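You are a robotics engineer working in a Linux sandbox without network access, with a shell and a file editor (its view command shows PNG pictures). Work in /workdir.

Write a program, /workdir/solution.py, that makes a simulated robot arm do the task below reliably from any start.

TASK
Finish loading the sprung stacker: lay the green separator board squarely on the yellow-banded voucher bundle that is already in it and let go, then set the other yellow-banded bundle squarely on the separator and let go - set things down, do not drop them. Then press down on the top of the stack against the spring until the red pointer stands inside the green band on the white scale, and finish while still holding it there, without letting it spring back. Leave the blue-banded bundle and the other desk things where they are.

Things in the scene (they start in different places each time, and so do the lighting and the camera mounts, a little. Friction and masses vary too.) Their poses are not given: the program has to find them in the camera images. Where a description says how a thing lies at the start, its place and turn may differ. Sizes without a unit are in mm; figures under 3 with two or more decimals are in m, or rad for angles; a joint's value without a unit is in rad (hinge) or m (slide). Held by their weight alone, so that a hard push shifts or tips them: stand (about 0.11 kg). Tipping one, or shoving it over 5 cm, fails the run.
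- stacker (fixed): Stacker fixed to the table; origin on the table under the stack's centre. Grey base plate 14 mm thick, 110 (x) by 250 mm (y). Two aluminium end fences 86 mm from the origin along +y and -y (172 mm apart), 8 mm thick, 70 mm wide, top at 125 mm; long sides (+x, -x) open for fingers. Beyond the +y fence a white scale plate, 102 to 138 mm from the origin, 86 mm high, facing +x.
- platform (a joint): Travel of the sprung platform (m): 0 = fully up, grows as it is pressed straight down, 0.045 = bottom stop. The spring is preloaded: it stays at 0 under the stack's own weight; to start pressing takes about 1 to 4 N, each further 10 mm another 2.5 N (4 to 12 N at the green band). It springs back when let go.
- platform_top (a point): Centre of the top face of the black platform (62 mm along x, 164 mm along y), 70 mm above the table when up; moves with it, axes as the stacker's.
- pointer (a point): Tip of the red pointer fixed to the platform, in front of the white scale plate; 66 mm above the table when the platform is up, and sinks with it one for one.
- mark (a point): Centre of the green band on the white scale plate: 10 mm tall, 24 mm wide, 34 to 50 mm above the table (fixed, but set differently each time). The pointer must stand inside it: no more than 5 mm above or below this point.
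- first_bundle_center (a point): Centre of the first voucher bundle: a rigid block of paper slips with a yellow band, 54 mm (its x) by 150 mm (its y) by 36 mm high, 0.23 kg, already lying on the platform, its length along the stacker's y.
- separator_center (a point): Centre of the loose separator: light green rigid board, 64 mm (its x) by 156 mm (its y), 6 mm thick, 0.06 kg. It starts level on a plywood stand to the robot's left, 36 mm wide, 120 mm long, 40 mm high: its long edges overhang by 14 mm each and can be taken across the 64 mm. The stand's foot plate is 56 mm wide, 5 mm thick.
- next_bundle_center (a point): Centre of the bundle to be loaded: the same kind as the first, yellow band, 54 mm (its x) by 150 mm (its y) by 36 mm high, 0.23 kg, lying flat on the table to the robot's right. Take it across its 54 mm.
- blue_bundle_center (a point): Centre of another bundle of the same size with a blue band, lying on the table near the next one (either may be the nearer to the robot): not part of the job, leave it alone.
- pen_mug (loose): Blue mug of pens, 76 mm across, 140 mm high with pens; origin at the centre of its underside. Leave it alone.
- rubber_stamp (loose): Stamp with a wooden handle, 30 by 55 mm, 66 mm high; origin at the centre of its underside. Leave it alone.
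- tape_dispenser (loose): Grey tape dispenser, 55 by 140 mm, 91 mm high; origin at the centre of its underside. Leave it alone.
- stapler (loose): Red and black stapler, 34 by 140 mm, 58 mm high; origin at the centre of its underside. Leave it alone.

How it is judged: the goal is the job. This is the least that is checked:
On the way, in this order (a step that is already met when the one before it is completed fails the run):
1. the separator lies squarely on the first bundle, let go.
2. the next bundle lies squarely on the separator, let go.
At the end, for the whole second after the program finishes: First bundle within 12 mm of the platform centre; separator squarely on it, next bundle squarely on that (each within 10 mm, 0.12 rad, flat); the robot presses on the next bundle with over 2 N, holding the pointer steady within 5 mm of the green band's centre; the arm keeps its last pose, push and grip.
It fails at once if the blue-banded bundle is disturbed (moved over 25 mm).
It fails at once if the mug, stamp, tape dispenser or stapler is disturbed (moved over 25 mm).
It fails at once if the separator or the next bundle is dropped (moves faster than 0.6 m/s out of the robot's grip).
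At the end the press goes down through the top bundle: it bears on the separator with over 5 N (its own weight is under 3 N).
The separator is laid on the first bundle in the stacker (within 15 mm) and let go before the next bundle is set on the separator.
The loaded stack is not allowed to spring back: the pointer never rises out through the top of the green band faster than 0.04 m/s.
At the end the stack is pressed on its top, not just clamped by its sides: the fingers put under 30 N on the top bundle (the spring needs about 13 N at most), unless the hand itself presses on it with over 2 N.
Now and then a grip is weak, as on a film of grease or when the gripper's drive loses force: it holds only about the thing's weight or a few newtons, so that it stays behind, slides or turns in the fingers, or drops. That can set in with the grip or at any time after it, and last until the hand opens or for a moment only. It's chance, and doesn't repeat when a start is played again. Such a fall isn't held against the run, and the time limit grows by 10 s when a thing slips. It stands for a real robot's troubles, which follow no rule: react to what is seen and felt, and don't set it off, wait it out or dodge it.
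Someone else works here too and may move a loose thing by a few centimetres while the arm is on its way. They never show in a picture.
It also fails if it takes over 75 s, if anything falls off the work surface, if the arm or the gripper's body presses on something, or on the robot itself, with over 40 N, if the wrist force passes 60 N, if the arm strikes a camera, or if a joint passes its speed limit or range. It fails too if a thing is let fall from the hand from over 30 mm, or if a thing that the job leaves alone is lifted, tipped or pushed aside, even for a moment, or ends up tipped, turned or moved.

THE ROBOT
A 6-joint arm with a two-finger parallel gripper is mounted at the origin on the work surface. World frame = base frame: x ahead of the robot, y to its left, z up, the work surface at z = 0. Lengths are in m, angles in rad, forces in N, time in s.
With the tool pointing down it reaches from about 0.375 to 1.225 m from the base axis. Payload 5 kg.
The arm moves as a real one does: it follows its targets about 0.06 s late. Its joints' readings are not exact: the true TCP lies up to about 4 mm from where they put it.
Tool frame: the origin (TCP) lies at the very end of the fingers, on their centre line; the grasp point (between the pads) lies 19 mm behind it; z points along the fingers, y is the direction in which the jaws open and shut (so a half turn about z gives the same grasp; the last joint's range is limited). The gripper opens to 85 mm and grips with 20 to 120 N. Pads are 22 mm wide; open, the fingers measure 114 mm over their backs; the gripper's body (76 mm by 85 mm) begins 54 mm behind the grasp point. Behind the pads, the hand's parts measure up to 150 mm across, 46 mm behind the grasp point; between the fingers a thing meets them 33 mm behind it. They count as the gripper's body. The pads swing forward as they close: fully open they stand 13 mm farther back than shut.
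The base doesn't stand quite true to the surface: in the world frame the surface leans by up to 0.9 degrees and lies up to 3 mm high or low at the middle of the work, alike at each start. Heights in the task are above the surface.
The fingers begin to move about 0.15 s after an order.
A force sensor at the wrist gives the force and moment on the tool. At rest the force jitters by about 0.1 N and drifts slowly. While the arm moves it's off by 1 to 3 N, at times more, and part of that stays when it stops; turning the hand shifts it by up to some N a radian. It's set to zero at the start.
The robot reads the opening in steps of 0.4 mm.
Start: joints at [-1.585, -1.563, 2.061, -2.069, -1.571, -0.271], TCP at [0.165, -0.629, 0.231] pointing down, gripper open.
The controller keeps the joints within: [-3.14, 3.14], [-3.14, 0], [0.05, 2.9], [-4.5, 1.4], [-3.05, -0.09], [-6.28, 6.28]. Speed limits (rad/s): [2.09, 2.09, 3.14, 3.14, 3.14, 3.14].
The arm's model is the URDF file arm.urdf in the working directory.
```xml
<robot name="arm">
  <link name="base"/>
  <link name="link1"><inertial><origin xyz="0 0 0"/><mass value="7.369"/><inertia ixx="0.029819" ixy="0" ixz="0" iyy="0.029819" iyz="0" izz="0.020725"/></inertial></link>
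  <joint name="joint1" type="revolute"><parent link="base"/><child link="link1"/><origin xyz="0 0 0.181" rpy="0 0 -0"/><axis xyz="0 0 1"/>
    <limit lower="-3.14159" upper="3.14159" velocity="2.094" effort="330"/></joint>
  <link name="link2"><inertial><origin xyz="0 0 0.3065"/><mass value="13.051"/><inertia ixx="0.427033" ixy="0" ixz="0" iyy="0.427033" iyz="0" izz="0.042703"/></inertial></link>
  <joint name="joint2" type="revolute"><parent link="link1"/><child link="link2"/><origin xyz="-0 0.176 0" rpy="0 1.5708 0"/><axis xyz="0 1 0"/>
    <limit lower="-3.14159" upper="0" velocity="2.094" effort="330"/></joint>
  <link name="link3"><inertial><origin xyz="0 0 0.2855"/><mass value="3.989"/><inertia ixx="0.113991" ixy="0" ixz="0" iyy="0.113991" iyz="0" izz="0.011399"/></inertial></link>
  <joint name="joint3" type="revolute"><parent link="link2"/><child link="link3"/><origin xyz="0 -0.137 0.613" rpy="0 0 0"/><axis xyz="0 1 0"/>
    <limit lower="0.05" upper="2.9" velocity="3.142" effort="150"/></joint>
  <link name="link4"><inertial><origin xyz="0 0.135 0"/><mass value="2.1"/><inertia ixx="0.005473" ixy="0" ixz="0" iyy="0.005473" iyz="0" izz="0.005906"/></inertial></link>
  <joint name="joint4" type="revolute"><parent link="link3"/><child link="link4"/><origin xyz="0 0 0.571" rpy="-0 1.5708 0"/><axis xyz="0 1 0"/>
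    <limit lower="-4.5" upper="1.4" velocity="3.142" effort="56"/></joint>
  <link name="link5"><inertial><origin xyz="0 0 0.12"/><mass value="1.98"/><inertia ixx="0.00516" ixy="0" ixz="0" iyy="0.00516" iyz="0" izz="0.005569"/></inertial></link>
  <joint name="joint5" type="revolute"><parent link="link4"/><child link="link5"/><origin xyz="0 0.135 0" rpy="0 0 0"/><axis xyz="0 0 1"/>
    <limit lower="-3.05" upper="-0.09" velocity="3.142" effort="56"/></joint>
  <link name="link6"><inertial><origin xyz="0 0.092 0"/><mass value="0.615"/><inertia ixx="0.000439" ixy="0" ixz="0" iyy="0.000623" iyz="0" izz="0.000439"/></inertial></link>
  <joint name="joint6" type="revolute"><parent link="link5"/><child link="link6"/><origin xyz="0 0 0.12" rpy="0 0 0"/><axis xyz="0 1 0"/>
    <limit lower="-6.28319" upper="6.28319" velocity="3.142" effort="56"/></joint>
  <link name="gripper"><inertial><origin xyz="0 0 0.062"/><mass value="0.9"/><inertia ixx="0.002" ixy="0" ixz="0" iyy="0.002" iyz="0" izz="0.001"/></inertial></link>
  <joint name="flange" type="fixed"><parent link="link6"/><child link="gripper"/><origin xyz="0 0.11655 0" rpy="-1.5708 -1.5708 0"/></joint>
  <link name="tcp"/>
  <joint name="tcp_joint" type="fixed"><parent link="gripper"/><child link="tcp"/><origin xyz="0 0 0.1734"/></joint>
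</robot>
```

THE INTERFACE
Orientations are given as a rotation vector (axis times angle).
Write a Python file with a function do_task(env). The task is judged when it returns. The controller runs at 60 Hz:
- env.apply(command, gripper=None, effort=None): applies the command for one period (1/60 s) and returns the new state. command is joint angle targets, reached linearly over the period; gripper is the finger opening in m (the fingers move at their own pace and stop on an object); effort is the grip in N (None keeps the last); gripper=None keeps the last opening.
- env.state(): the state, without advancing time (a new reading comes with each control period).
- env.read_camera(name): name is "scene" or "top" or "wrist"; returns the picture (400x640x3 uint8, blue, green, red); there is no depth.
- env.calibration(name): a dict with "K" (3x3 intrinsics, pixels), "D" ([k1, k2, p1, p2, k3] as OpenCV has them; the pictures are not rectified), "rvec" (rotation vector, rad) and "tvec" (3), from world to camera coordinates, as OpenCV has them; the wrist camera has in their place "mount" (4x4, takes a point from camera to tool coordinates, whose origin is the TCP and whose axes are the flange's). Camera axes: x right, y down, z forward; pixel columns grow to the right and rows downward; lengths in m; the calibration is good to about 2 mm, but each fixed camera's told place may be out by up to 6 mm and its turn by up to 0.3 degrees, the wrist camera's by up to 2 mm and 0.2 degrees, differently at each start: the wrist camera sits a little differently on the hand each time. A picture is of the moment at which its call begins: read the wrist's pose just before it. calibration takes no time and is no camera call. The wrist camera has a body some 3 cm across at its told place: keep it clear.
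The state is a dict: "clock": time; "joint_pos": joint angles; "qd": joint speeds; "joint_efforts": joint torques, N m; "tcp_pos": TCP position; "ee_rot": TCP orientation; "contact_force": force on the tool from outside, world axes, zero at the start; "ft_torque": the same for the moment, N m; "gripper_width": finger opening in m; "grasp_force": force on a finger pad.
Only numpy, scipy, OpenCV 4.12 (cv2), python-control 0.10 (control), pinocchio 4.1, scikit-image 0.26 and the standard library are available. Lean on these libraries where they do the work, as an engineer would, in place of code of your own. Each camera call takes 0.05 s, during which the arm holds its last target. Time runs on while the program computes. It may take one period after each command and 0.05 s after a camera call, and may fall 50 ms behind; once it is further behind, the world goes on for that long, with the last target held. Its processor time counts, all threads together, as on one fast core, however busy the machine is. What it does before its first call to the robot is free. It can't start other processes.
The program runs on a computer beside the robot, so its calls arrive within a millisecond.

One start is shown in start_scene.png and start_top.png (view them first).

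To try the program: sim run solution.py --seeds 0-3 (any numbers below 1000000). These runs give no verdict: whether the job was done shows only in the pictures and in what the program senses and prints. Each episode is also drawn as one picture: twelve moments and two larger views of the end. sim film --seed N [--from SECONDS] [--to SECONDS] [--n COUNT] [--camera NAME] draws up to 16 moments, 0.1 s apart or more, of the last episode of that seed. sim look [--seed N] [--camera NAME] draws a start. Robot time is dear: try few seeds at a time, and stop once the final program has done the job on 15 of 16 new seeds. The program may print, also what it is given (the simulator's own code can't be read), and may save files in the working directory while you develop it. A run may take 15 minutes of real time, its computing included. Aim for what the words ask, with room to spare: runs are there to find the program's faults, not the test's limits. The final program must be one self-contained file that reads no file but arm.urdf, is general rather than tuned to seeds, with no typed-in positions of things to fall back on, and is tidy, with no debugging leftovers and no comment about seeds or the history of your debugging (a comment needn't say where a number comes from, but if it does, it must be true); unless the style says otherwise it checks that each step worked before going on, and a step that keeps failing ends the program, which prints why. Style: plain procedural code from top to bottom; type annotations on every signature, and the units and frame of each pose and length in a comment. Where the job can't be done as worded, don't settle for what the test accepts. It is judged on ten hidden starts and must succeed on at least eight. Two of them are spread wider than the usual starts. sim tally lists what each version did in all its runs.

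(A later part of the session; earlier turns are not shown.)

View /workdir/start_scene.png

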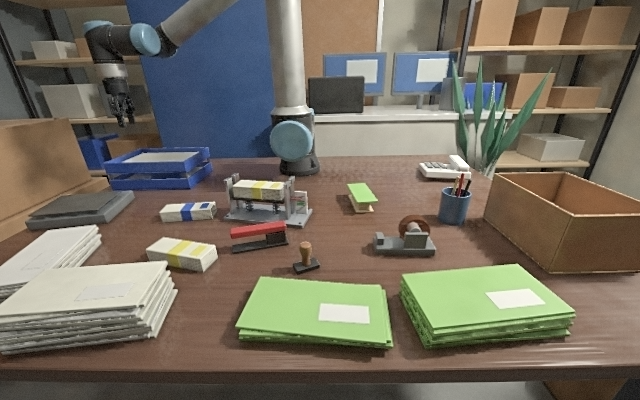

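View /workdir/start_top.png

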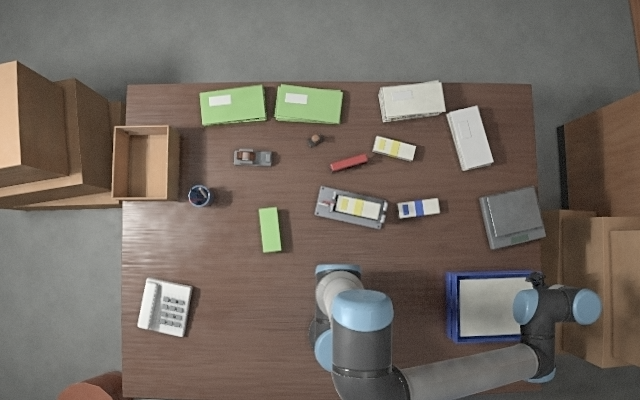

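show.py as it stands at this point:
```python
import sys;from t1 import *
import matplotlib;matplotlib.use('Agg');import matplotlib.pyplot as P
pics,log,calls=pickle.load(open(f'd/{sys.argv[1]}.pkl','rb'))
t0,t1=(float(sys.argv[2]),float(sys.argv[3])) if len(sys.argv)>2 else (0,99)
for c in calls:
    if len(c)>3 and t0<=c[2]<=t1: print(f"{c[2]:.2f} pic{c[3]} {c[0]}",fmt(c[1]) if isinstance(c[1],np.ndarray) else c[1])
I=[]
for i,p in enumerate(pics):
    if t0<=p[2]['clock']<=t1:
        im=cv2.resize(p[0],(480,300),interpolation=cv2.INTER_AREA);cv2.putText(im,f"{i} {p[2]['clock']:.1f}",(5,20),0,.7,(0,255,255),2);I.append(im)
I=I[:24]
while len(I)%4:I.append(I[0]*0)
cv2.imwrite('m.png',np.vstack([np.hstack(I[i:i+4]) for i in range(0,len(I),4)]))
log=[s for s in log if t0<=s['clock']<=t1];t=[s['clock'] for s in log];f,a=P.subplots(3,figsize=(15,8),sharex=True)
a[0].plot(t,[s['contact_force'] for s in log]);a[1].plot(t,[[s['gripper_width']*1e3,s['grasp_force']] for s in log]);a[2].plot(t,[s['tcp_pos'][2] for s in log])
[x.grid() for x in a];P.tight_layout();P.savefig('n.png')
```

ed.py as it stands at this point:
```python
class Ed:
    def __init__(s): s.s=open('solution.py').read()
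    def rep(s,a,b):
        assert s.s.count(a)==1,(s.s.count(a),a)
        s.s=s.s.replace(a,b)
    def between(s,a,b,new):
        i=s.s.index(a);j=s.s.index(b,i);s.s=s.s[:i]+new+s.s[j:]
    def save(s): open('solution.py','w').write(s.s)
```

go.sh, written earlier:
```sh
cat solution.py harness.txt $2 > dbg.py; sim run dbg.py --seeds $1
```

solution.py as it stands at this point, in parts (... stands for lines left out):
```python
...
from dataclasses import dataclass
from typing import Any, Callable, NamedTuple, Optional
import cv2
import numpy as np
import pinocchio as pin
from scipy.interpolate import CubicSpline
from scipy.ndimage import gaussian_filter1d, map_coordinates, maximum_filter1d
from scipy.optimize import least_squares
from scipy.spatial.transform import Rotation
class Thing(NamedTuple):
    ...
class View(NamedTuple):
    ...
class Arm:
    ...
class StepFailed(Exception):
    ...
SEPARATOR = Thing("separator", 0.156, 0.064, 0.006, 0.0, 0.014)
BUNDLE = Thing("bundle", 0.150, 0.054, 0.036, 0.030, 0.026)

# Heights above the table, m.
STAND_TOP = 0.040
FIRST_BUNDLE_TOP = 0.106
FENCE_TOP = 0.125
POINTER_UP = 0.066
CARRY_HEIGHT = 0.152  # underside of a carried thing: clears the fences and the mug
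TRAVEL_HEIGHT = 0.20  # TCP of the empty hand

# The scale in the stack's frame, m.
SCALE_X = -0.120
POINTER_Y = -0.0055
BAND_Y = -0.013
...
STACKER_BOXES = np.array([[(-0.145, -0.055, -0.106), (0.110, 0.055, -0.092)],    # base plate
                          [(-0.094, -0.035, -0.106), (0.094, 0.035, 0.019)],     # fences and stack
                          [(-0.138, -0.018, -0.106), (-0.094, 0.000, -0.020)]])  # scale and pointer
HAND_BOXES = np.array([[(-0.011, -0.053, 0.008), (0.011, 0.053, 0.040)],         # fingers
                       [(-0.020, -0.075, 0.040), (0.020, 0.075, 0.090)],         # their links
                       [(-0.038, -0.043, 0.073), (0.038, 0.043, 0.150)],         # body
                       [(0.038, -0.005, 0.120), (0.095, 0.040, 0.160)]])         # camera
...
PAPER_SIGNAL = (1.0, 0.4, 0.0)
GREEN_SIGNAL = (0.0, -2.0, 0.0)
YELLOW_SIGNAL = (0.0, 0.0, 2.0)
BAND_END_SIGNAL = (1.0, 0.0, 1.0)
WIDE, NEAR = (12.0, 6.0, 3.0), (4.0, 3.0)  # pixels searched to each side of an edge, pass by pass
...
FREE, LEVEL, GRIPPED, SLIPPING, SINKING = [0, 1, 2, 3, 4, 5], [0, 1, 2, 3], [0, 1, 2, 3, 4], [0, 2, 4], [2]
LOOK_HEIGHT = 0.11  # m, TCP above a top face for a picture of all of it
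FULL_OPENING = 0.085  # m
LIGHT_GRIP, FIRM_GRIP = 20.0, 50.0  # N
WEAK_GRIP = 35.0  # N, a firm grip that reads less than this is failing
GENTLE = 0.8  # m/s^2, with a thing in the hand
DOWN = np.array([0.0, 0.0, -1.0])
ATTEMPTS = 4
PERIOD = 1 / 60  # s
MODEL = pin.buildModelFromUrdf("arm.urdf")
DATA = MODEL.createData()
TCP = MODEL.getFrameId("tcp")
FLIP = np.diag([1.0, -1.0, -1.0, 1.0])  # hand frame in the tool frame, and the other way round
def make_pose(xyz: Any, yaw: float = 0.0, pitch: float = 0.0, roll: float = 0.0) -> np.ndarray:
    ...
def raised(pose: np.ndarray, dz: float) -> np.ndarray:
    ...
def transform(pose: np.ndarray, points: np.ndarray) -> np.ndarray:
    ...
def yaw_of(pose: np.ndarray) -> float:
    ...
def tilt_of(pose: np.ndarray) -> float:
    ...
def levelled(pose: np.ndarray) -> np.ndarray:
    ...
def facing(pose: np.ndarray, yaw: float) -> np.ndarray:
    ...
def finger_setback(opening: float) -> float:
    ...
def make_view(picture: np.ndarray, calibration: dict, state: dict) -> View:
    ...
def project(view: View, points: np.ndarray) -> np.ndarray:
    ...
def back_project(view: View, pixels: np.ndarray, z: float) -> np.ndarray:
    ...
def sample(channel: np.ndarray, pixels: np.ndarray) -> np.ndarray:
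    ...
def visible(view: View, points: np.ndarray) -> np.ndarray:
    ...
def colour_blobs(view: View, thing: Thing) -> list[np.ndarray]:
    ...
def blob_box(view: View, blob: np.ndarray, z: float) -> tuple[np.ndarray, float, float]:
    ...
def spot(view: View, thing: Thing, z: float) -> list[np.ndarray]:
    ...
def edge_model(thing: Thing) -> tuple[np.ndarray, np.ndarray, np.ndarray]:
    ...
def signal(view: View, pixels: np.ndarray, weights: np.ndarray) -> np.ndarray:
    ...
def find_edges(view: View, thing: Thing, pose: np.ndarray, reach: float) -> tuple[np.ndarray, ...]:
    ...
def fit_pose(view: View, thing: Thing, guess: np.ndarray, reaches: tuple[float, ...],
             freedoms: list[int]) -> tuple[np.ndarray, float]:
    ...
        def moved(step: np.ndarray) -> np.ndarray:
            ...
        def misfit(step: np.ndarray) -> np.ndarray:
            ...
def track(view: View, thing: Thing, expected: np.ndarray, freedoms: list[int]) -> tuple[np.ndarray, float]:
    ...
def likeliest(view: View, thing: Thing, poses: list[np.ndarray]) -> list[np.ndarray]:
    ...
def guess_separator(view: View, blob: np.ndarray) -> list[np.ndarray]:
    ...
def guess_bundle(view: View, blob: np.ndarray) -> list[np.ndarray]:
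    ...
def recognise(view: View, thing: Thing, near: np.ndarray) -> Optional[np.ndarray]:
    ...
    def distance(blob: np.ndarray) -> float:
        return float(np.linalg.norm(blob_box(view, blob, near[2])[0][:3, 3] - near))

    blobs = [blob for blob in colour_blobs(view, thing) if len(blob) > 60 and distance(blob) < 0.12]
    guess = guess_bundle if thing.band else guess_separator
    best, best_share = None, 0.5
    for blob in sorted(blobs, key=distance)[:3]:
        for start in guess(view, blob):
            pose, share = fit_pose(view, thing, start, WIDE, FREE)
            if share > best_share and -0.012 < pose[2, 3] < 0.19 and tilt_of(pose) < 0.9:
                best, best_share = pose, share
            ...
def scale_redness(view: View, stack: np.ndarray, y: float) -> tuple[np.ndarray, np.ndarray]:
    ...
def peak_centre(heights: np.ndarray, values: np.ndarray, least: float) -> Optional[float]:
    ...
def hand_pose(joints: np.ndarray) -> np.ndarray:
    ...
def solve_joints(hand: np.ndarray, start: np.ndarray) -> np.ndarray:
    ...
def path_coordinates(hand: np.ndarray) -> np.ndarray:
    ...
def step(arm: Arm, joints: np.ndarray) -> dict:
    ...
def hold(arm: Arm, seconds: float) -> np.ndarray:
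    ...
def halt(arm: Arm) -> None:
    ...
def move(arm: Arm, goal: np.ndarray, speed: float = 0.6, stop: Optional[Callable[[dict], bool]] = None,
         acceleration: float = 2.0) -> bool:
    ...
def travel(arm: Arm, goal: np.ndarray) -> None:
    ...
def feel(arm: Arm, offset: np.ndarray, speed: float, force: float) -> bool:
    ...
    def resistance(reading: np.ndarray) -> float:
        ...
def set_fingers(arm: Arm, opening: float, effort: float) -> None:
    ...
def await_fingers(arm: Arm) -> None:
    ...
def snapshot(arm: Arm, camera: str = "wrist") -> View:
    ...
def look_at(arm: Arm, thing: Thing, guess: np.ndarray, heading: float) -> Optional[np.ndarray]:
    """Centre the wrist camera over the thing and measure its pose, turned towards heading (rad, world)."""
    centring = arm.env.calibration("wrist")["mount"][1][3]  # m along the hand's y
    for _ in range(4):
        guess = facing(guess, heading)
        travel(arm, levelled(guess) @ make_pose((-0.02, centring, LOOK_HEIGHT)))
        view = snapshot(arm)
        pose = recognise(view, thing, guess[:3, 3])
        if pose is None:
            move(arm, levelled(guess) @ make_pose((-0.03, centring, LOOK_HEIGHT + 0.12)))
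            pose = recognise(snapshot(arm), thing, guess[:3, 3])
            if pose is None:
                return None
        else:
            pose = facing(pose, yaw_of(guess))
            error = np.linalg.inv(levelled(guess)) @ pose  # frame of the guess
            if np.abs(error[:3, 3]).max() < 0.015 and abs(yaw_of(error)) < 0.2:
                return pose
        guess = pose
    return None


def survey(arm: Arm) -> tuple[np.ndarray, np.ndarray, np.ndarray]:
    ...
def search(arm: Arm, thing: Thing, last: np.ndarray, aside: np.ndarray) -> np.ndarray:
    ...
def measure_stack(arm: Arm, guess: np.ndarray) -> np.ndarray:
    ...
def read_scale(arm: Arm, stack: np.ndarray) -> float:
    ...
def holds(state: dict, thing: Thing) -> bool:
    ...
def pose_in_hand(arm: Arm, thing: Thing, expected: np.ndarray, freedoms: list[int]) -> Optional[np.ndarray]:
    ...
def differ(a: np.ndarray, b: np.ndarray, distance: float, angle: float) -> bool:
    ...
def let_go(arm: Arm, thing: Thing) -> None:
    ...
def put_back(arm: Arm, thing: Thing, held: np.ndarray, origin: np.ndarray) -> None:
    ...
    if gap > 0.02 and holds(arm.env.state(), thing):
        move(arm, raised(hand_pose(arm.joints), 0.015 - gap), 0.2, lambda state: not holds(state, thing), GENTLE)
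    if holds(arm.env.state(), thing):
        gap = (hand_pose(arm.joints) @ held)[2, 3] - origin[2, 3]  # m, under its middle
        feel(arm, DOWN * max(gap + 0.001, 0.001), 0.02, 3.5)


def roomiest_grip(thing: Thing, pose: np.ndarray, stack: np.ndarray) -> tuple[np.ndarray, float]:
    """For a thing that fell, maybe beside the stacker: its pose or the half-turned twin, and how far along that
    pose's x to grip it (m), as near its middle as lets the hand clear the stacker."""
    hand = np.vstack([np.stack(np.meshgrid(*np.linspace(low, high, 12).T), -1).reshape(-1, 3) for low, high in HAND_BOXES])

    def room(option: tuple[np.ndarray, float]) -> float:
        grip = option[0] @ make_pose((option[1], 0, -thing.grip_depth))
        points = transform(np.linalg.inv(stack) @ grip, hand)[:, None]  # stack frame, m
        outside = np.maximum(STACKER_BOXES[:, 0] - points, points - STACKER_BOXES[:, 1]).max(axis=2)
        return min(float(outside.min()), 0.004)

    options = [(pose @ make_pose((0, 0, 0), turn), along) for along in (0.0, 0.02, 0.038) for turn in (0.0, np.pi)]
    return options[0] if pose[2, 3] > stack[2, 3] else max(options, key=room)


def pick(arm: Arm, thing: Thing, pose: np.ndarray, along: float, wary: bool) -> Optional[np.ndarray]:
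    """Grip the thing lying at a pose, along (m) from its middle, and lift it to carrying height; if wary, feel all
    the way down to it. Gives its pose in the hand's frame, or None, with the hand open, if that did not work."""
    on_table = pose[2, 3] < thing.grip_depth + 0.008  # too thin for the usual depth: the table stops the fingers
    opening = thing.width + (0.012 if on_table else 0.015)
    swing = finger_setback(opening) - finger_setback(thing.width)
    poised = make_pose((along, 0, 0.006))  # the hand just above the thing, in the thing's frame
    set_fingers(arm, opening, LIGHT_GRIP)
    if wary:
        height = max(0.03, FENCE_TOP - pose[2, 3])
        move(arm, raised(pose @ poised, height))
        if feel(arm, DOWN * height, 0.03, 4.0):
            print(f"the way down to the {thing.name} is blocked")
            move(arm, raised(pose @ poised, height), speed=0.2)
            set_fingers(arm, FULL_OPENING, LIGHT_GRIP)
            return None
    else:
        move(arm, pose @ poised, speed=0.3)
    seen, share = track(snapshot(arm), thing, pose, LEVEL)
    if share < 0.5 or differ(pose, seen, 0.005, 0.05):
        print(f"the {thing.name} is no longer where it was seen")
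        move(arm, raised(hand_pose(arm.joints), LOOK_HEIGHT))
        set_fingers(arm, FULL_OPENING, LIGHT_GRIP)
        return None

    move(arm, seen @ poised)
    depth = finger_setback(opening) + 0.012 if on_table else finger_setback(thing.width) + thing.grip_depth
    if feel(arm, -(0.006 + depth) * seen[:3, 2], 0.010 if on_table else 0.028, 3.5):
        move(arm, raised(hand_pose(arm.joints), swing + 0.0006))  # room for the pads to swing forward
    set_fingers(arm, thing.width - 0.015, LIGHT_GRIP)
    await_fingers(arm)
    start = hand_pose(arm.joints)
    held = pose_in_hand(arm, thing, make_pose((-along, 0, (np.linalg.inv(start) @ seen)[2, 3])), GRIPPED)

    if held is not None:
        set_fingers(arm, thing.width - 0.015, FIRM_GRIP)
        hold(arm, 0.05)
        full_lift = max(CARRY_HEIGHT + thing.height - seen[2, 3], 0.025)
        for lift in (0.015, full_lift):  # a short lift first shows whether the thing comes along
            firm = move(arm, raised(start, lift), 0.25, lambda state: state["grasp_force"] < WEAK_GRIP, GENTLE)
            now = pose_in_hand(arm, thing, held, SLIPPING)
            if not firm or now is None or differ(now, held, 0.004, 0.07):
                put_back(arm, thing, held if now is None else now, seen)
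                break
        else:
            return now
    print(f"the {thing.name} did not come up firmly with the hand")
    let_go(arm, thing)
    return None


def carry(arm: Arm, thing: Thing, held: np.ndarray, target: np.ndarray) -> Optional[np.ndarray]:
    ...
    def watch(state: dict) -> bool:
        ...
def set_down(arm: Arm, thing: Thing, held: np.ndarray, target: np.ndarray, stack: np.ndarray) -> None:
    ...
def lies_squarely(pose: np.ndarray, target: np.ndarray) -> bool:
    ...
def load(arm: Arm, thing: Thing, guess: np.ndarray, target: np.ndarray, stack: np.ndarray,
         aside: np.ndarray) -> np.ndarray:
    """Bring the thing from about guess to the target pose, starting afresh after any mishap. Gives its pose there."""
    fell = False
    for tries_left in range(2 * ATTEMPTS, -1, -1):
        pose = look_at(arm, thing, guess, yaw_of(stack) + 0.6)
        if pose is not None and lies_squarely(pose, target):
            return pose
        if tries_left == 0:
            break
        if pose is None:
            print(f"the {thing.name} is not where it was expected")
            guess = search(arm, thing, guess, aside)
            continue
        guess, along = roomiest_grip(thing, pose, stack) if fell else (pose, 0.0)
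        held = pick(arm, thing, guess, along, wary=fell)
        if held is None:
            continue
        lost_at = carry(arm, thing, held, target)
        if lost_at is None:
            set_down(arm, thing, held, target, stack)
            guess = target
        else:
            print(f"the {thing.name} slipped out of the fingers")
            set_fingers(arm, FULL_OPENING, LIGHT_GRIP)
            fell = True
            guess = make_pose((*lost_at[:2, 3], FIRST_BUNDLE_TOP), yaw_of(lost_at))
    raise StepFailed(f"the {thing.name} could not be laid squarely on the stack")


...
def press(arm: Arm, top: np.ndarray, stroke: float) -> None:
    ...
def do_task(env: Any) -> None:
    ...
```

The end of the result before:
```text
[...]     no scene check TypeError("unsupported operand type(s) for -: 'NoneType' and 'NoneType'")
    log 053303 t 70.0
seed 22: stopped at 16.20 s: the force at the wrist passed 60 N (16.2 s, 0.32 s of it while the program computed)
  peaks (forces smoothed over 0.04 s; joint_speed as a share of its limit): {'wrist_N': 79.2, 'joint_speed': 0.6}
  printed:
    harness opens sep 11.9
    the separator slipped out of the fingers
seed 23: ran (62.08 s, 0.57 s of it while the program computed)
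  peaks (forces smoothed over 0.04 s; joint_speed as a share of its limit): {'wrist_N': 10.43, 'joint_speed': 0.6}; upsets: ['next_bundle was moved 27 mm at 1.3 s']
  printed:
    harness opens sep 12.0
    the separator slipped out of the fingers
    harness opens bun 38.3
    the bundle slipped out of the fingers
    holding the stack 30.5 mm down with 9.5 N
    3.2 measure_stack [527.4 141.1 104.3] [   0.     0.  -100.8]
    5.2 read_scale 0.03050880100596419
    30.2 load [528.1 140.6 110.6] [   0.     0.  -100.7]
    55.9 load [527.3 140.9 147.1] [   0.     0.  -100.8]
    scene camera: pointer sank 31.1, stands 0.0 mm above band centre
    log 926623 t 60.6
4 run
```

```bash
cd /workdir; python3 show.py 053303 12 56
```

View /workdir/m.png

View /workdir/n.png

```bash
cd /workdir; cp $(ls -t pics/film_*_22.png | head -1) o.png
```

View /workdir/o.png

```text
12.55 pic8 carry [586.   72.5 157.7] rpy [  0.   -0.1 -64.6]
14.72 pic10 look_at [603.7 171.9   4.3] rpy [ 0.   0.  -9.7]
19.43 pic10 feel False
22.18 pic11 feel True
22.93 pic12 pose_in_hand [-38.1   0.6  11.4] rpy [0.  0.2 0.2]
23.53 pic13 pose_in_hand [-38.1   0.6  11. ] rpy [0.  0.2 0.2]
24.78 pic14 pose_in_hand [-38.4   0.6  10.5] rpy [0.  0.6 0.2]
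24.78 pic14 pick [-38.4   0.6  10.5] rpy [0.  0.6 0.2]
26.08 pic14 carry None
26.28 pic15 pose_in_hand [-38.9   0.6  11. ] rpy [0.  0.8 0.2]
28.38 pic15 feel True
28.58 pic16 pose_in_hand [-38.7   0.6  11.7] rpy [0.  1.8 0.2]
29.40 pic16 set_down None
30.12 pic17 look_at [583.7 -23.6 109.2] rpy [   0.     0.  -100.5]
30.12 pic17 load [583.7 -23.6 109.2] rpy [   0.     0.  -100.5]
31.90 pic18 look_at [ 451.3 -375.2   35.8] rpy [   0.     0.  -123.7]
34.53 pic19 feel False
35.08 pic20 pose_in_hand [-0.4  0.8 29.3] rpy [-0.  -0.6  0.1]
35.68 pic21 pose_in_hand [-0.4  0.8 29.1] rpy [-0.  -0.6  0.1]
36.92 pic22 pose_in_hand [-0.4  0.8 29. ] rpy [-0.  -0.7  0.1]
36.92 pic22 pick [-0.4  0.8 29. ] rpy [-0.  -0.7  0.1]
38.68 pic22 carry [ 536.6 -236.1  187.5] rpy [   0.    -0.4 -114. ]
40.90 pic24 look_at [ 535.4 -296.9   36.2] rpy [  0.    0.  -97.4]
44.42 pic24 feel False
45.53 pic25 feel True
46.35 pic26 pose_in_hand None
47.43 pic26 pick None
48.00 pic27 look_at [ 534.9 -297.2   36.6] rpy [  0.    0.  -97.6]
51.50 pic27 feel False
52.62 pic28 feel True
53.50 pic29 pose_in_hand None
54.58 pic29 pick None
55.10 pic30 look_at [ 534.8 -297.4   36.3] rpy [  0.    0.  -97.5]
```

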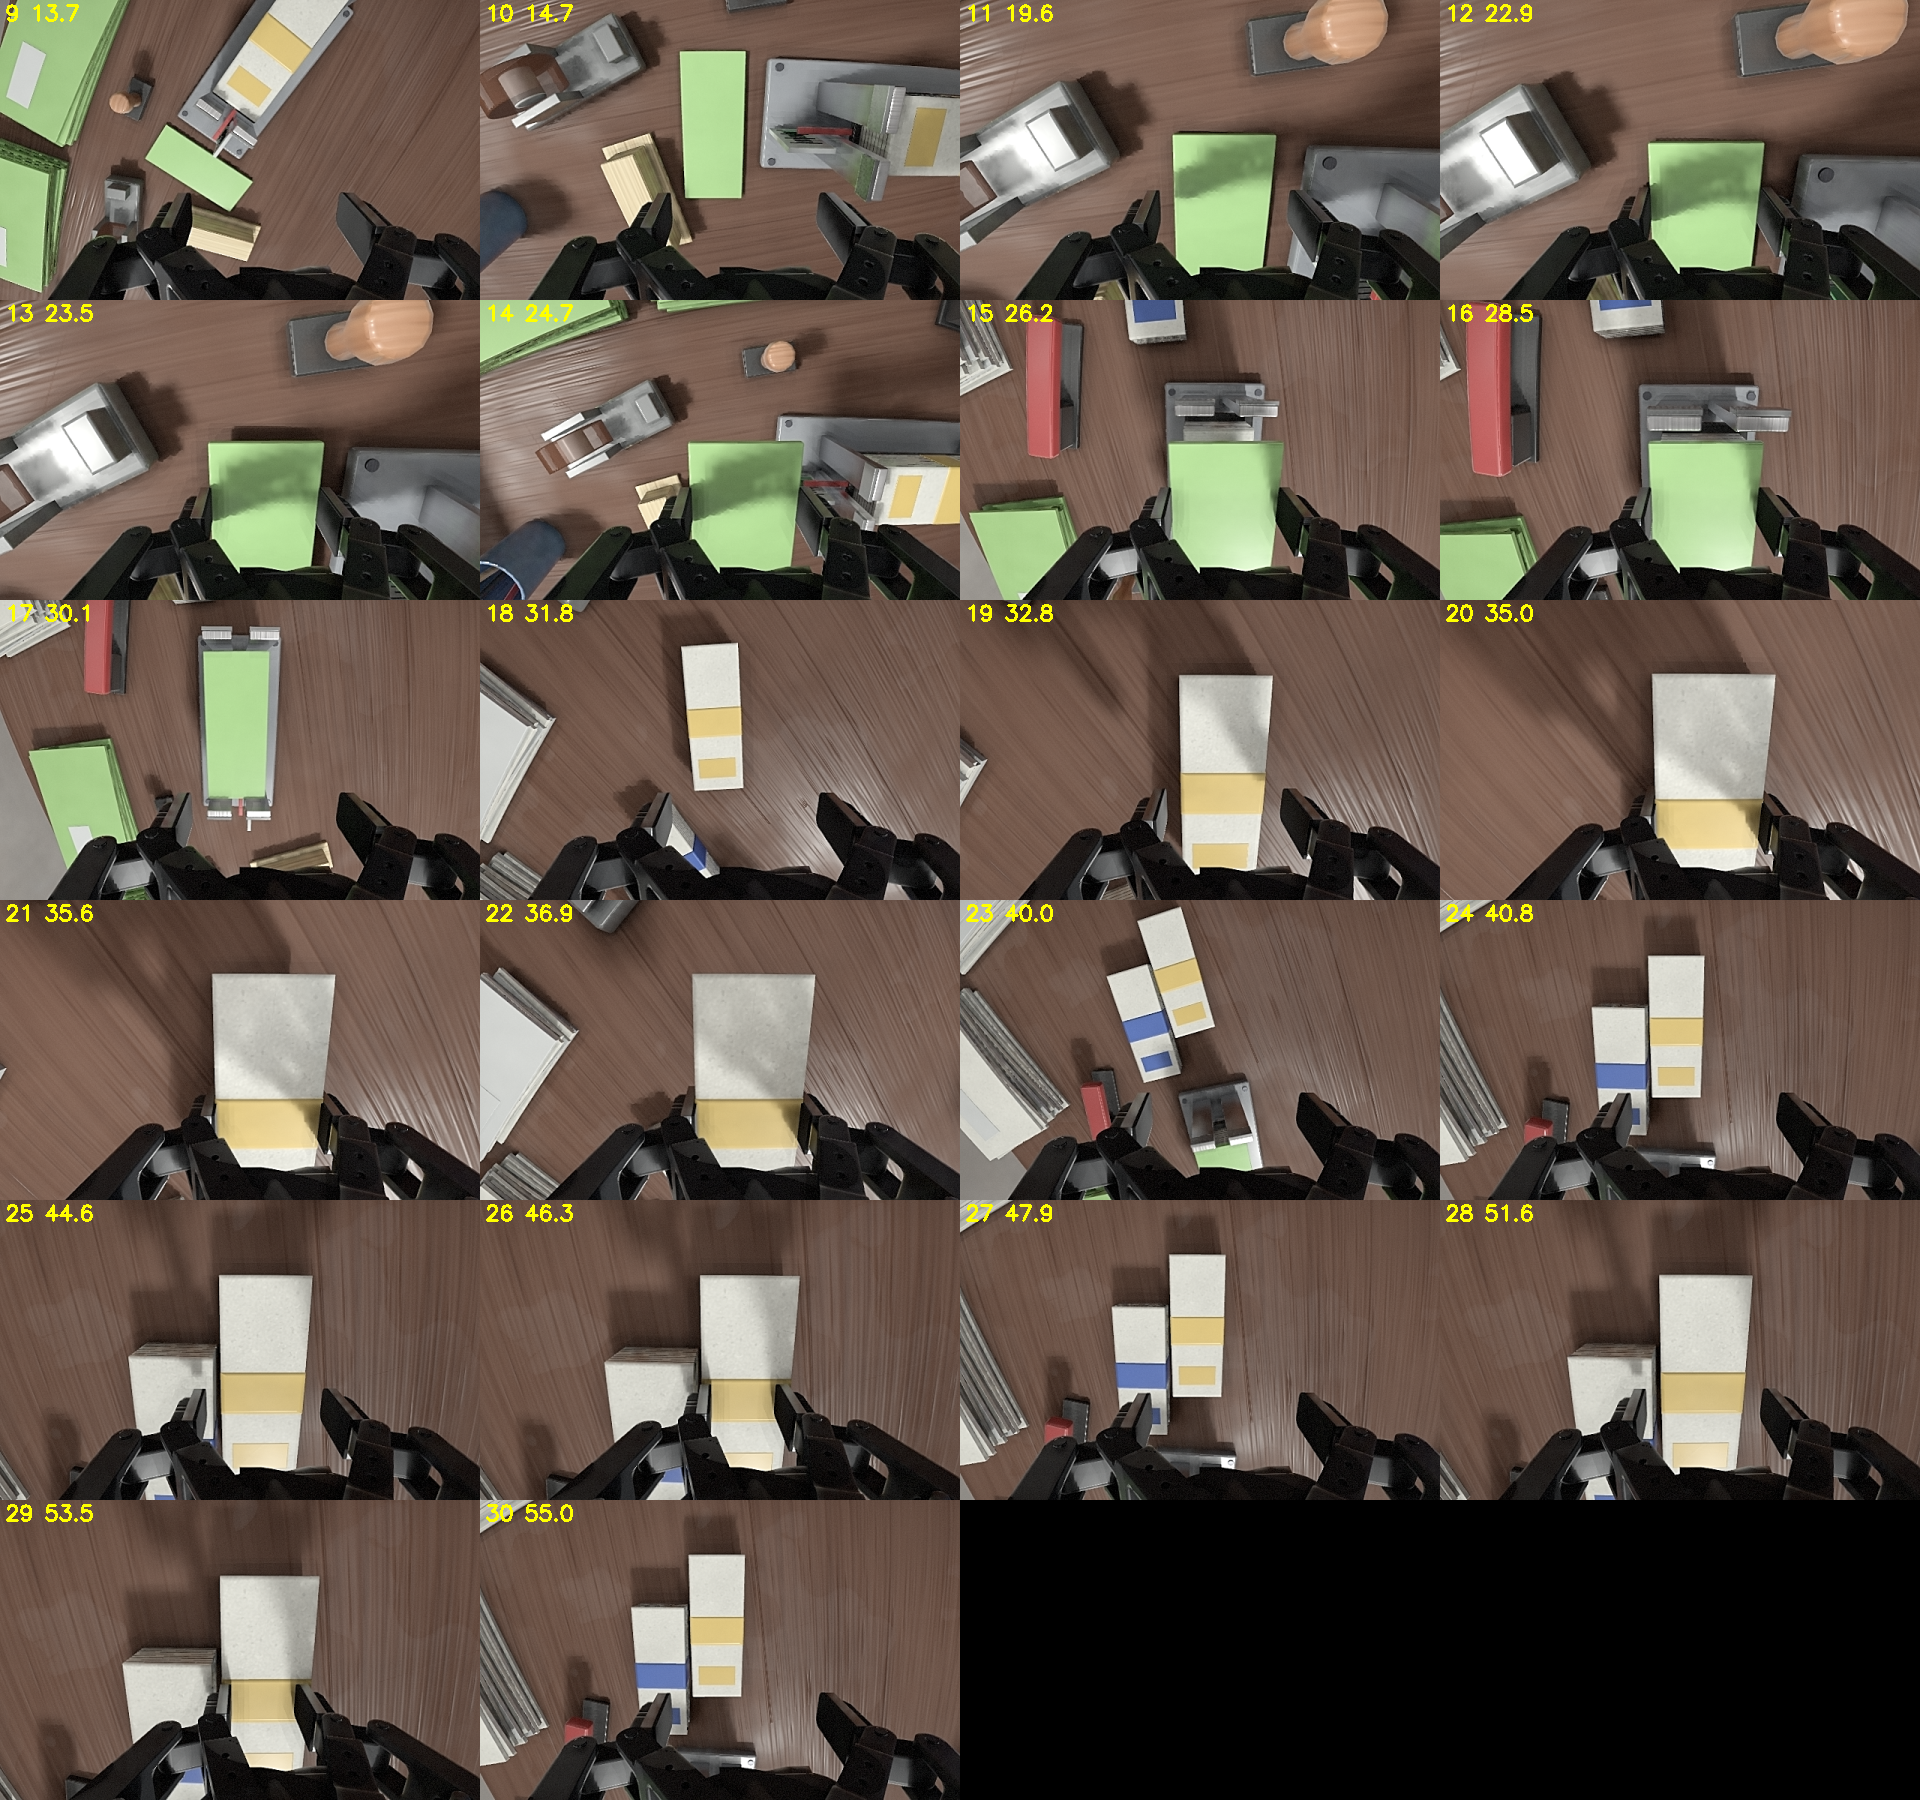

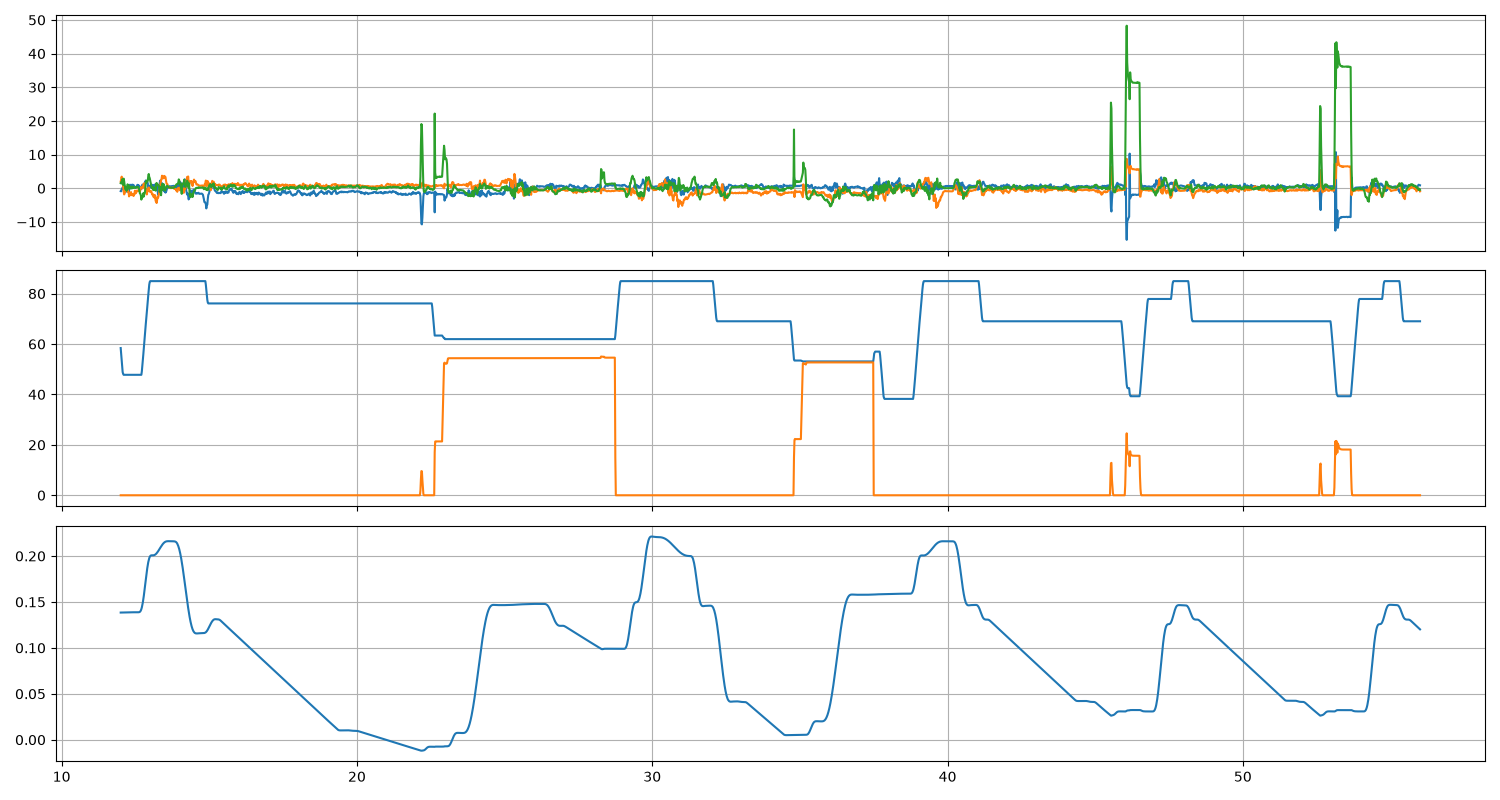

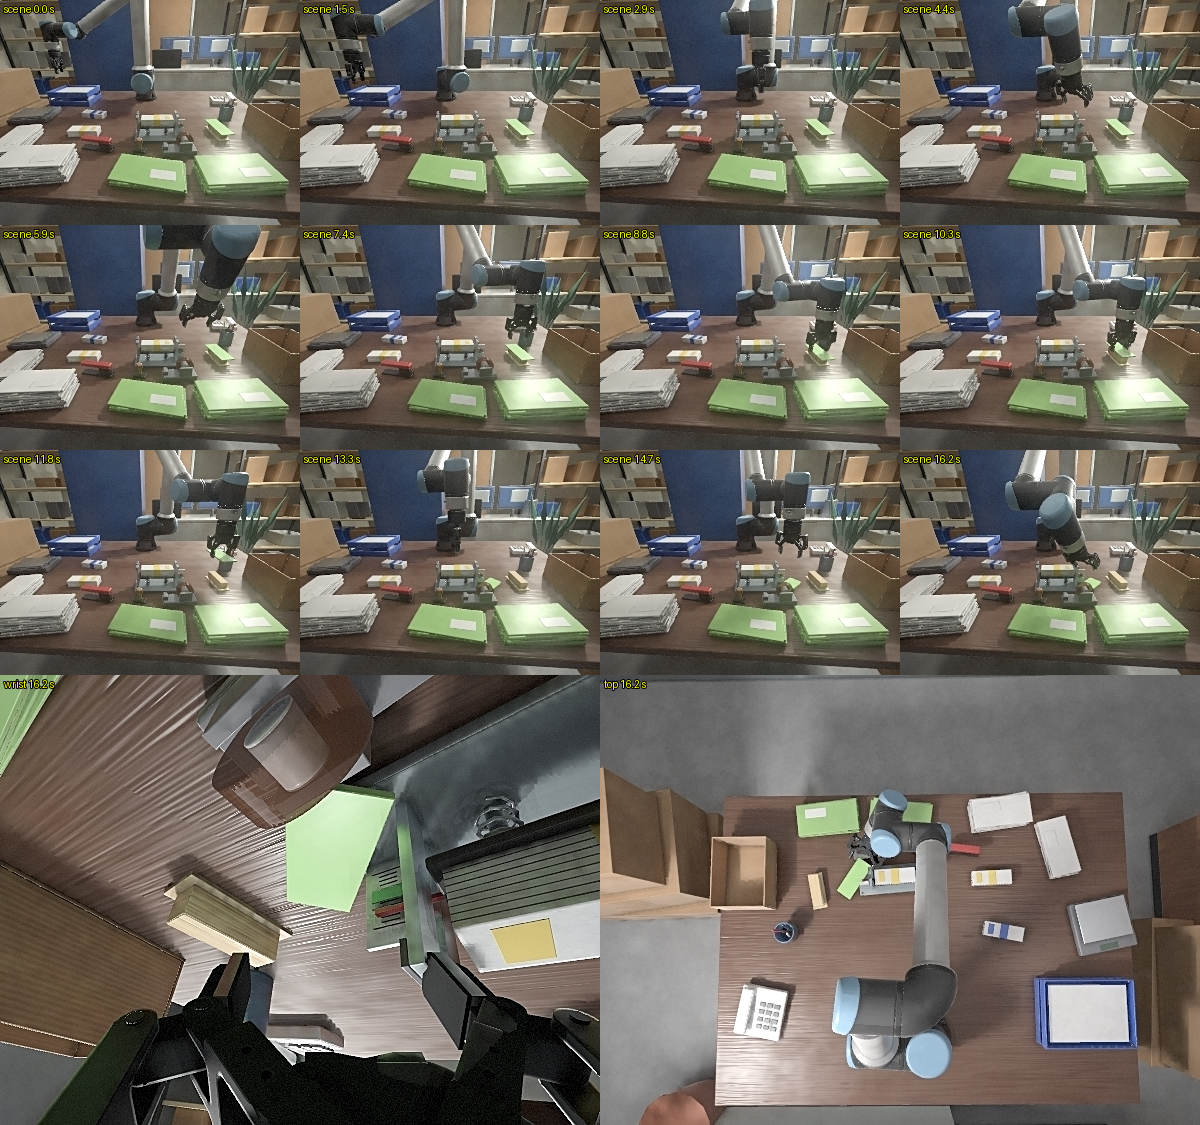

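```bash
cd /workdir; python3 - <<'E'
from ed import *
e=Ed()
e.rep('''            if share > best_share and -0.012 < pose[2, 3] < 0.19 and tilt_of(pose) < 0.9:
''','''            lowest = transform(pose, edge_model(thing)[0])[:, 2].min() - thing.height
            if share > best_share and lowest > -0.016 and pose[2, 3] < 0.19 and tilt_of(pose) < 0.8:
''')
e.rep('''        travel(arm, levelled(guess) @ make_pose((-0.02, centring, LOOK_HEIGHT)))
''','''        height = max(LOOK_HEIGHT, TALLEST - guess[2, 3])
        travel(arm, levelled(guess) @ make_pose((-0.02, centring, height)))
''')
e.rep("centring, LOOK_HEIGHT + 0.12","centring, height + 0.12")
e.rep("CARRY_HEIGHT = 0.152  # underside of a carried thing: clears the fences and the mug","TALLEST = 0.140       # the mug with its pens\nCARRY_HEIGHT = 0.152  # underside of a carried thing")
e.between("def roomiest_grip","    hand = np.vstack",'''def grip_options(thing: Thing, pose: np.ndarray, stack: np.ndarray) -> list[tuple[np.ndarray, float]]:
    """Ways to take a thing that fell, those in which the hand clears the stacker first. Each is the thing's pose
    or its half-turned twin, and how far along that pose's x to grip it (m)."""
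''')
e.between("    options = [(pose @","def pick",'''    twin = pose @ make_pose((0, 0, 0), np.pi)
    options = [max((pose, 0.0), (twin, 0.0), key=room), (pose, 0.042), (twin, 0.042)]
    return [(pose, 0.0)] if pose[2, 3] > stack[2, 3] else sorted(options, key=room, reverse=True)


''')
e.rep("height = max(0.03, FENCE_TOP - pose[2, 3])","height = max(0.03, TALLEST + 0.1 * tilt_of(pose) - pose[2, 3])")
e.rep('''        move(arm, raised(hand_pose(arm.joints), swing + 0.0006))  # room for the pads to swing forward
''','''        reached = -(np.linalg.inv(seen) @ hand_pose(arm.joints))[2, 3] - finger_setback(opening)  # m below its top
        move(arm, raised(hand_pose(arm.joints), swing + 0.0006))  # room for the pads to swing forward
        if reached < thing.height / 3:
            print(f"a finger cannot get down beside the {thing.name}")
            let_go(arm, thing)
            return None
''')
e.rep('''        guess, along = roomiest_grip(thing, pose, stack) if fell else (pose, 0.0)
''','''        options = grip_options(thing, pose, stack) if fell else [(pose, 0.0)]
        guess, along = options[misses % len(options)]
''')
e.rep("    fell = False\n","    fell, misses = False, 0\n")
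e.rep("        if held is None:\n            continue\n","        if held is None:\n            misses += 1\n            continue\n")
e.rep("            fell = True\n","            fell, misses = True, 0\n")
e.save()
E
(cat hook.txt; echo "_DELAY={'sep':0.45,'bun':0.4}") > h1.txt; sed -i 's/>70: raise/>73: raise/' harness.txt; sh go.sh 21-22 h1.txt | grep -v drawn; awk 'length>120{print FILENAME": "FNR}' solution.py; sed -n '/^# -* picking/,$p' solution.py
```

```text
seed 21: ran (74.53 s, 0.26 s of it while the program computed)
  peaks (forces smoothed over 0.04 s; joint_speed as a share of its limit): {'wrist_N': 26.87, 'joint_speed': 0.65}
  printed:
    harness opens sep 11.5
    the separator slipped out of the fingers
    the separator did not come up firmly with the hand
    a finger cannot get down beside the separator
    the way down to the separator is blocked
    Stopped: harness time cap.
    2.9 measure_stack [583.5 -22.6 104.6] [   0.     0.  -100.7]
    4.9 read_scale 0.026938989797952777
    67.1 load [584.  -23.7 109.3] [   0.     0.  -100.6]
    no scene check TypeError("unsupported operand type(s) for -: 'NoneType' and 'NoneType'")
    log 053303 t 73.0
seed 22: ran (74.56 s, 0.97 s of it while the program computed)
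  peaks (forces smoothed over 0.04 s; joint_speed as a share of its limit): {'wrist_N': 9.89, 'joint_speed': 0.6}
  printed:
    harness opens sep 11.9
    the separator slipped out of the fingers
    the separator is not where it was expected
    the separator is not where it was expected
    the separator is not where it was expected
    the separator is not where it was expected
    the separator is not where it was expected
    the separator is not where it was expected
    Stopped: harness time cap.
    3.2 measure_stack [602.9 111.7 102.9] [  0.    0.  -85.9]
    5.2 read_scale 0.01970036569950103
    scene camera: pointer sank -47.0, stands 47.8 mm above band centre
    log 359219 t 73.0
2 run
solution.py: 454
solution.py: 644
# ---------------------------------------------------------------- picking and placing

def holds(state: dict, thing: Thing) -> bool:
    """Whether the fingers stand at the thing's width."""
    return abs(state["gripper_width"] - thing.width) < 0.006


def pose_in_hand(arm: Arm, thing: Thing, expected: np.ndarray, freedoms: list[int]) -> Optional[np.ndarray]:
    """Pose of the held thing in the hand's frame, given the one expected; None if it is gone or not made out."""
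    view = snapshot(arm)
    if not holds(arm.env.state(), thing):
        return None
    hand = view.tool @ FLIP
    pose, share = track(view, thing, hand @ expected, freedoms)
    if share < 0.65:
        slid = [hand @ make_pose((x, 0, z), 0, pitch) @ expected for x in np.arange(-0.018, 0.019, 0.006)
                for z in np.arange(-0.024, 0.007, 0.006) for pitch in np.arange(-0.6, 0.61, 0.1)]
        fits = [fit_pose(view, thing, start, WIDE, freedoms) for start in likeliest(view, thing, slid)]
        pose, share = max(fits + [(pose, share)], key=lambda fit: fit[1])
    return np.linalg.inv(hand) @ pose if share > 0.55 else None


def differ(a: np.ndarray, b: np.ndarray, distance: float, angle: float) -> bool:
    """Whether two poses are further apart than distance (m) or angle (rad)."""
    error = np.linalg.inv(a) @ b
    return bool(np.linalg.norm(error[:3, 3]) > distance or np.linalg.norm(pin.log3(error[:3, :3])) > angle)


def let_go(arm: Arm, thing: Thing) -> None:
    """Open the fingers and draw them up clear of the thing."""
    set_fingers(arm, min(thing.width + 0.024, FULL_OPENING), LIGHT_GRIP)
    await_fingers(arm)
    here = hand_pose(arm.joints)
    move(arm, raised(here, max(0.05, FENCE_TOP - here[2, 3])))
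    set_fingers(arm, FULL_OPENING, LIGHT_GRIP)


def put_back(arm: Arm, thing: Thing, held: np.ndarray, origin: np.ndarray) -> None:
    """Lower the thing (held: its pose in the hand's frame) straight back to the pose it was lifted from."""
    ends = transform(hand_pose(arm.joints) @ held, np.array([[-0.5, 0, 0], [0.5, 0, 0]]) * thing.length)
    gap = ends[:, 2].min() - origin[2, 3]  # m, under its lower end
    if gap > 0.02 and holds(arm.env.state(), thing):
        move(arm, raised(hand_pose(arm.joints), 0.015 - gap), 0.2, lambda state: not holds(state, thing), GENTLE)
    if holds(arm.env.state(), thing):
        gap = (hand_pose(arm.joints) @ held)[2, 3] - origin[2, 3]  # m, under its middle
        feel(arm, DOWN * max(gap + 0.001, 0.001), 0.02, 3.5)


def grip_options(thing: Thing, pose: np.ndarray, stack: np.ndarray) -> list[tuple[np.ndarray, float]]:
    """Ways to take a thing that fell, those in which the hand clears the stacker first. Each is the thing's pose
    or its half-turned twin, and how far along that pose's x to grip it (m)."""
    hand = np.vstack([np.stack(np.meshgrid(*np.linspace(low, high, 12).T), -1).reshape(-1, 3) for low, high in HAND_BOXES])

    def room(option: tuple[np.ndarray, float]) -> float:
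        grip = option[0] @ make_pose((option[1], 0, -thing.grip_depth))
        points = transform(np.linalg.inv(stack) @ grip, hand)[:, None]  # stack frame, m
        outside = np.maximum(STACKER_BOXES[:, 0] - points, points - STACKER_BOXES[:, 1]).max(axis=2)
        return min(float(outside.min()), 0.004)

    twin = pose @ make_pose((0, 0, 0), np.pi)
    options = [max((pose, 0.0), (twin, 0.0), key=room), (pose, 0.042), (twin, 0.042)]
    return [(pose, 0.0)] if pose[2, 3] > stack[2, 3] else sorted(options, key=room, reverse=True)


def pick(arm: Arm, thing: Thing, pose: np.ndarray, along: float, wary: bool) -> Optional[np.ndarray]:
    """Grip the thing lying at a pose, along (m) from its middle, and lift it to carrying height; if wary, feel all
    the way down to it. Gives its pose in the hand's frame, or None, with the hand open, if that did not work."""
    on_table = pose[2, 3] < thing.grip_depth + 0.008  # too thin for the usual depth: the table stops the fingers
    opening = thing.width + (0.012 if on_table else 0.015)
    swing = finger_setback(opening) - finger_setback(thing.width)
    poised = make_pose((along, 0, 0.006))  # the hand just above the thing, in the thing's frame
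    set_fingers(arm, opening, LIGHT_GRIP)
    if wary:
        height = max(0.03, TALLEST + 0.1 * tilt_of(pose) - pose[2, 3])
        move(arm, raised(pose @ poised, height))
        if feel(arm, DOWN * height, 0.03, 4.0):
            print(f"the way down to the {thing.name} is blocked")
            move(arm, raised(pose @ poised, height), speed=0.2)
            set_fingers(arm, FULL_OPENING, LIGHT_GRIP)
            return None
    else:
        move(arm, pose @ poised, speed=0.3)
    seen, share = track(snapshot(arm), thing, pose, LEVEL)
    if share < 0.5 or differ(pose, seen, 0.005, 0.05):
        print(f"the {thing.name} is no longer where it was seen")
        move(arm, raised(hand_pose(arm.joints), LOOK_HEIGHT))
        set_fingers(arm, FULL_OPENING, LIGHT_GRIP)
        return None

    move(arm, seen @ poised)
    depth = finger_setback(opening) + 0.012 if on_table else finger_setback(thing.width) + thing.grip_depth
    if feel(arm, -(0.006 + depth) * seen[:3, 2], 0.010 if on_table else 0.028, 3.5):
        reached = -(np.linalg.inv(seen) @ hand_pose(arm.joints))[2, 3] - finger_setback(opening)  # m below its top
        move(arm, raised(hand_pose(arm.joints), swing + 0.0006))  # room for the pads to swing forward
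        if reached < thing.height / 3:
            print(f"a finger cannot get down beside the {thing.name}")
            let_go(arm, thing)
            return None
    set_fingers(arm, thing.width - 0.015, LIGHT_GRIP)
    await_fingers(arm)
    start = hand_pose(arm.joints)
    held = pose_in_hand(arm, thing, make_pose((-along, 0, (np.linalg.inv(start) @ seen)[2, 3])), GRIPPED)

    if held is not None:
        set_fingers(arm, thing.width - 0.015, FIRM_GRIP)
        hold(arm, 0.05)
        full_lift = max(CARRY_HEIGHT + thing.height - seen[2, 3], 0.025)
        for lift in (0.015, full_lift):  # a short lift first shows whether the thing comes along
            firm = move(arm, raised(start, lift), 0.25, lambda state: state["grasp_force"] < WEAK_GRIP, GENTLE)
            now = pose_in_hand(arm, thing, held, SLIPPING)
            if not firm or now is None or differ(now, held, 0.004, 0.07):
                put_back(arm, thing, held if now is None else now, seen)
                break
        else:
            return now
    print(f"the {thing.name} did not come up firmly with the hand")
    let_go(arm, thing)
    return None


def carry(arm: Arm, thing: Thing, held: np.ndarray, target: np.ndarray) -> Optional[np.ndarray]:
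    """Carry the thing (held: its pose in the hand's frame) to above the target pose.
    Gives None if it arrives, or else the pose at which it left the fingers."""
    lost_at = []

    def watch(state: dict) -> bool:
        if not holds(state, thing):
            lost_at.append(hand_pose(np.array(state["joint_pos"])) @ held)
        return False

    above = raised(target, CARRY_HEIGHT + thing.height - target[2, 3])
    move(arm, above @ np.linalg.inv(held), 0.4, watch, GENTLE)
    return lost_at[0] if lost_at else None


def set_down(arm: Arm, thing: Thing, held: np.ndarray, target: np.ndarray, stack: np.ndarray) -> None:
    """Lower the thing (held: its pose in the hand's frame) between the fences until it rests, and let go."""
    clear = stack[2, 3] + FENCE_TOP - FIRST_BUNDLE_TOP + 0.005 + thing.height - target[2, 3]  # m, over the target
    for shift in (0.0, 0.003, -0.003):  # m along the stack, in case a fence is in the way
        seen = pose_in_hand(arm, thing, held, SLIPPING)
        if not holds(arm.env.state(), thing):
            break
        held = held if seen is None else seen
        above = target @ make_pose((shift, 0, clear)) @ np.linalg.inv(held)
        rest = arm.env.state()["contact_force"][2]
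        move(arm, above, 0.08, lambda state: state["contact_force"][2] - rest > 8)
        feel(arm, DOWN * (hand_pose(arm.joints)[2, 3] - above[2, 3] + clear + 0.003), 0.02, 2.5)
        seen = pose_in_hand(arm, thing, held, SLIPPING)
        if seen is None or not differ(hand_pose(arm.joints) @ seen, target, 0.006, 0.08):
            break
        print(f"the {thing.name} did not come to rest on the stack")
        move(arm, above, 0.15)
    let_go(arm, thing)


def lies_squarely(pose: np.ndarray, target: np.ndarray) -> bool:
    """Whether a thing's pose is the target pose, with room to spare."""
    return not differ(facing(pose, yaw_of(target)), target, 0.006, 0.06)


def load(arm: Arm, thing: Thing, guess: np.ndarray, target: np.ndarray, stack: np.ndarray,
         aside: np.ndarray) -> np.ndarray:
    """Bring the thing from about guess to the target pose, starting afresh after any mishap. Gives its pose there."""
    fell, misses = False, 0
    for tries_left in range(2 * ATTEMPTS, -1, -1):
        pose = look_at(arm, thing, guess, yaw_of(stack) + 0.6)
        if pose is not None and lies_squarely(pose, target):
            return pose
        if tries_left == 0:
            break
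        if pose is None:
            print(f"the {thing.name} is not where it was expected")
            guess = search(arm, thing, guess, aside)
            continue
        options = grip_options(thing, pose, stack) if fell else [(pose, 0.0)]
        guess, along = options[misses % len(options)]
        held = pick(arm, thing, guess, along, wary=fell)
        if held is None:
            misses += 1
            continue
        lost_at = carry(arm, thing, held, target)
        if lost_at is None:
            set_down(arm, thing, held, target, stack)
            guess = target
        else:
            print(f"the {thing.name} slipped out of the fingers")
            set_fingers(arm, FULL_OPENING, LIGHT_GRIP)
            fell, misses = True, 0
            guess = make_pose((*lost_at[:2, 3], FIRST_BUNDLE_TOP), yaw_of(lost_at))
    raise StepFailed(f"the {thing.name} could not be laid squarely on the stack")


# ---------------------------------------------------------------- pressing

def press(arm: Arm, top: np.ndarray, stroke: float) -> None:
    """Push the top bundle, lying at pose top, down by stroke (m) with the shut fingers and keep it there.
    The wrist camera measures the bundle before and during the push, so errors of its mounting cancel."""
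    set_fingers(arm, 0.0, LIGHT_GRIP)
    move(arm, raised(top, 0.03))
    await_fingers(arm)
    move(arm, raised(top, 0.007), speed=0.1)
    seen, share = track(snapshot(arm), BUNDLE, top, LEVEL)
    if share > 0.5 and not differ(seen, top, 0.003, 0.03):
        top = seen
    rest = hold(arm, 0.1)[2]

    missing = stroke + hand_pose(arm.joints)[2, 3] - top[2, 3] - 0.003  # m; the first push stops short
    for _ in range(ATTEMPTS):
        if not move(arm, raised(hand_pose(arm.joints), -missing), 0.03 if missing > 0 else 0.008,
                    lambda state: state["contact_force"][2] - rest > 25):
            raise StepFailed("the stack jams before the pointer reaches the band")
        view = snapshot(arm)
        under_fingers = raised(top, view.tool[2, 3] - top[2, 3])
        seen, share = track(view, BUNDLE, under_fingers, SINKING)
        measured = share > 0.5 and not differ(seen, under_fingers, 0.004, 0.01)
        missing = stroke - (top[2, 3] - (seen if measured else under_fingers)[2, 3])
        push = hold(arm, 0.1)[2] - rest
        if measured and abs(missing) < 0.0008 and push > 2.0:
            print(f"holding the stack {stroke * 1000:.1f} mm down with {push:.1f} N")
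            return
    raise StepFailed("the stack is not seen and felt to have followed the fingers to the band")


def do_task(env: Any) -> None:
    """Find everything, read the scale, load the separator and the bundle, and press."""
    arm = Arm(env, np.array(env.state()["joint_pos"]))
    aside = hand_pose(arm.joints)  # the start pose leaves the top camera a clear view
    try:
        first, board, bundle = survey(arm)
        stack = measure_stack(arm, first)
        stroke = read_scale(arm, stack)
        load(arm, SEPARATOR, board, raised(stack, SEPARATOR.height), stack, aside)
        bundle = load(arm, BUNDLE, bundle, raised(stack, SEPARATOR.height + BUNDLE.height), stack, aside)
        press(arm, bundle, stroke)
    except StepFailed as failure:
        print(f"Stopped: {failure}.")
```

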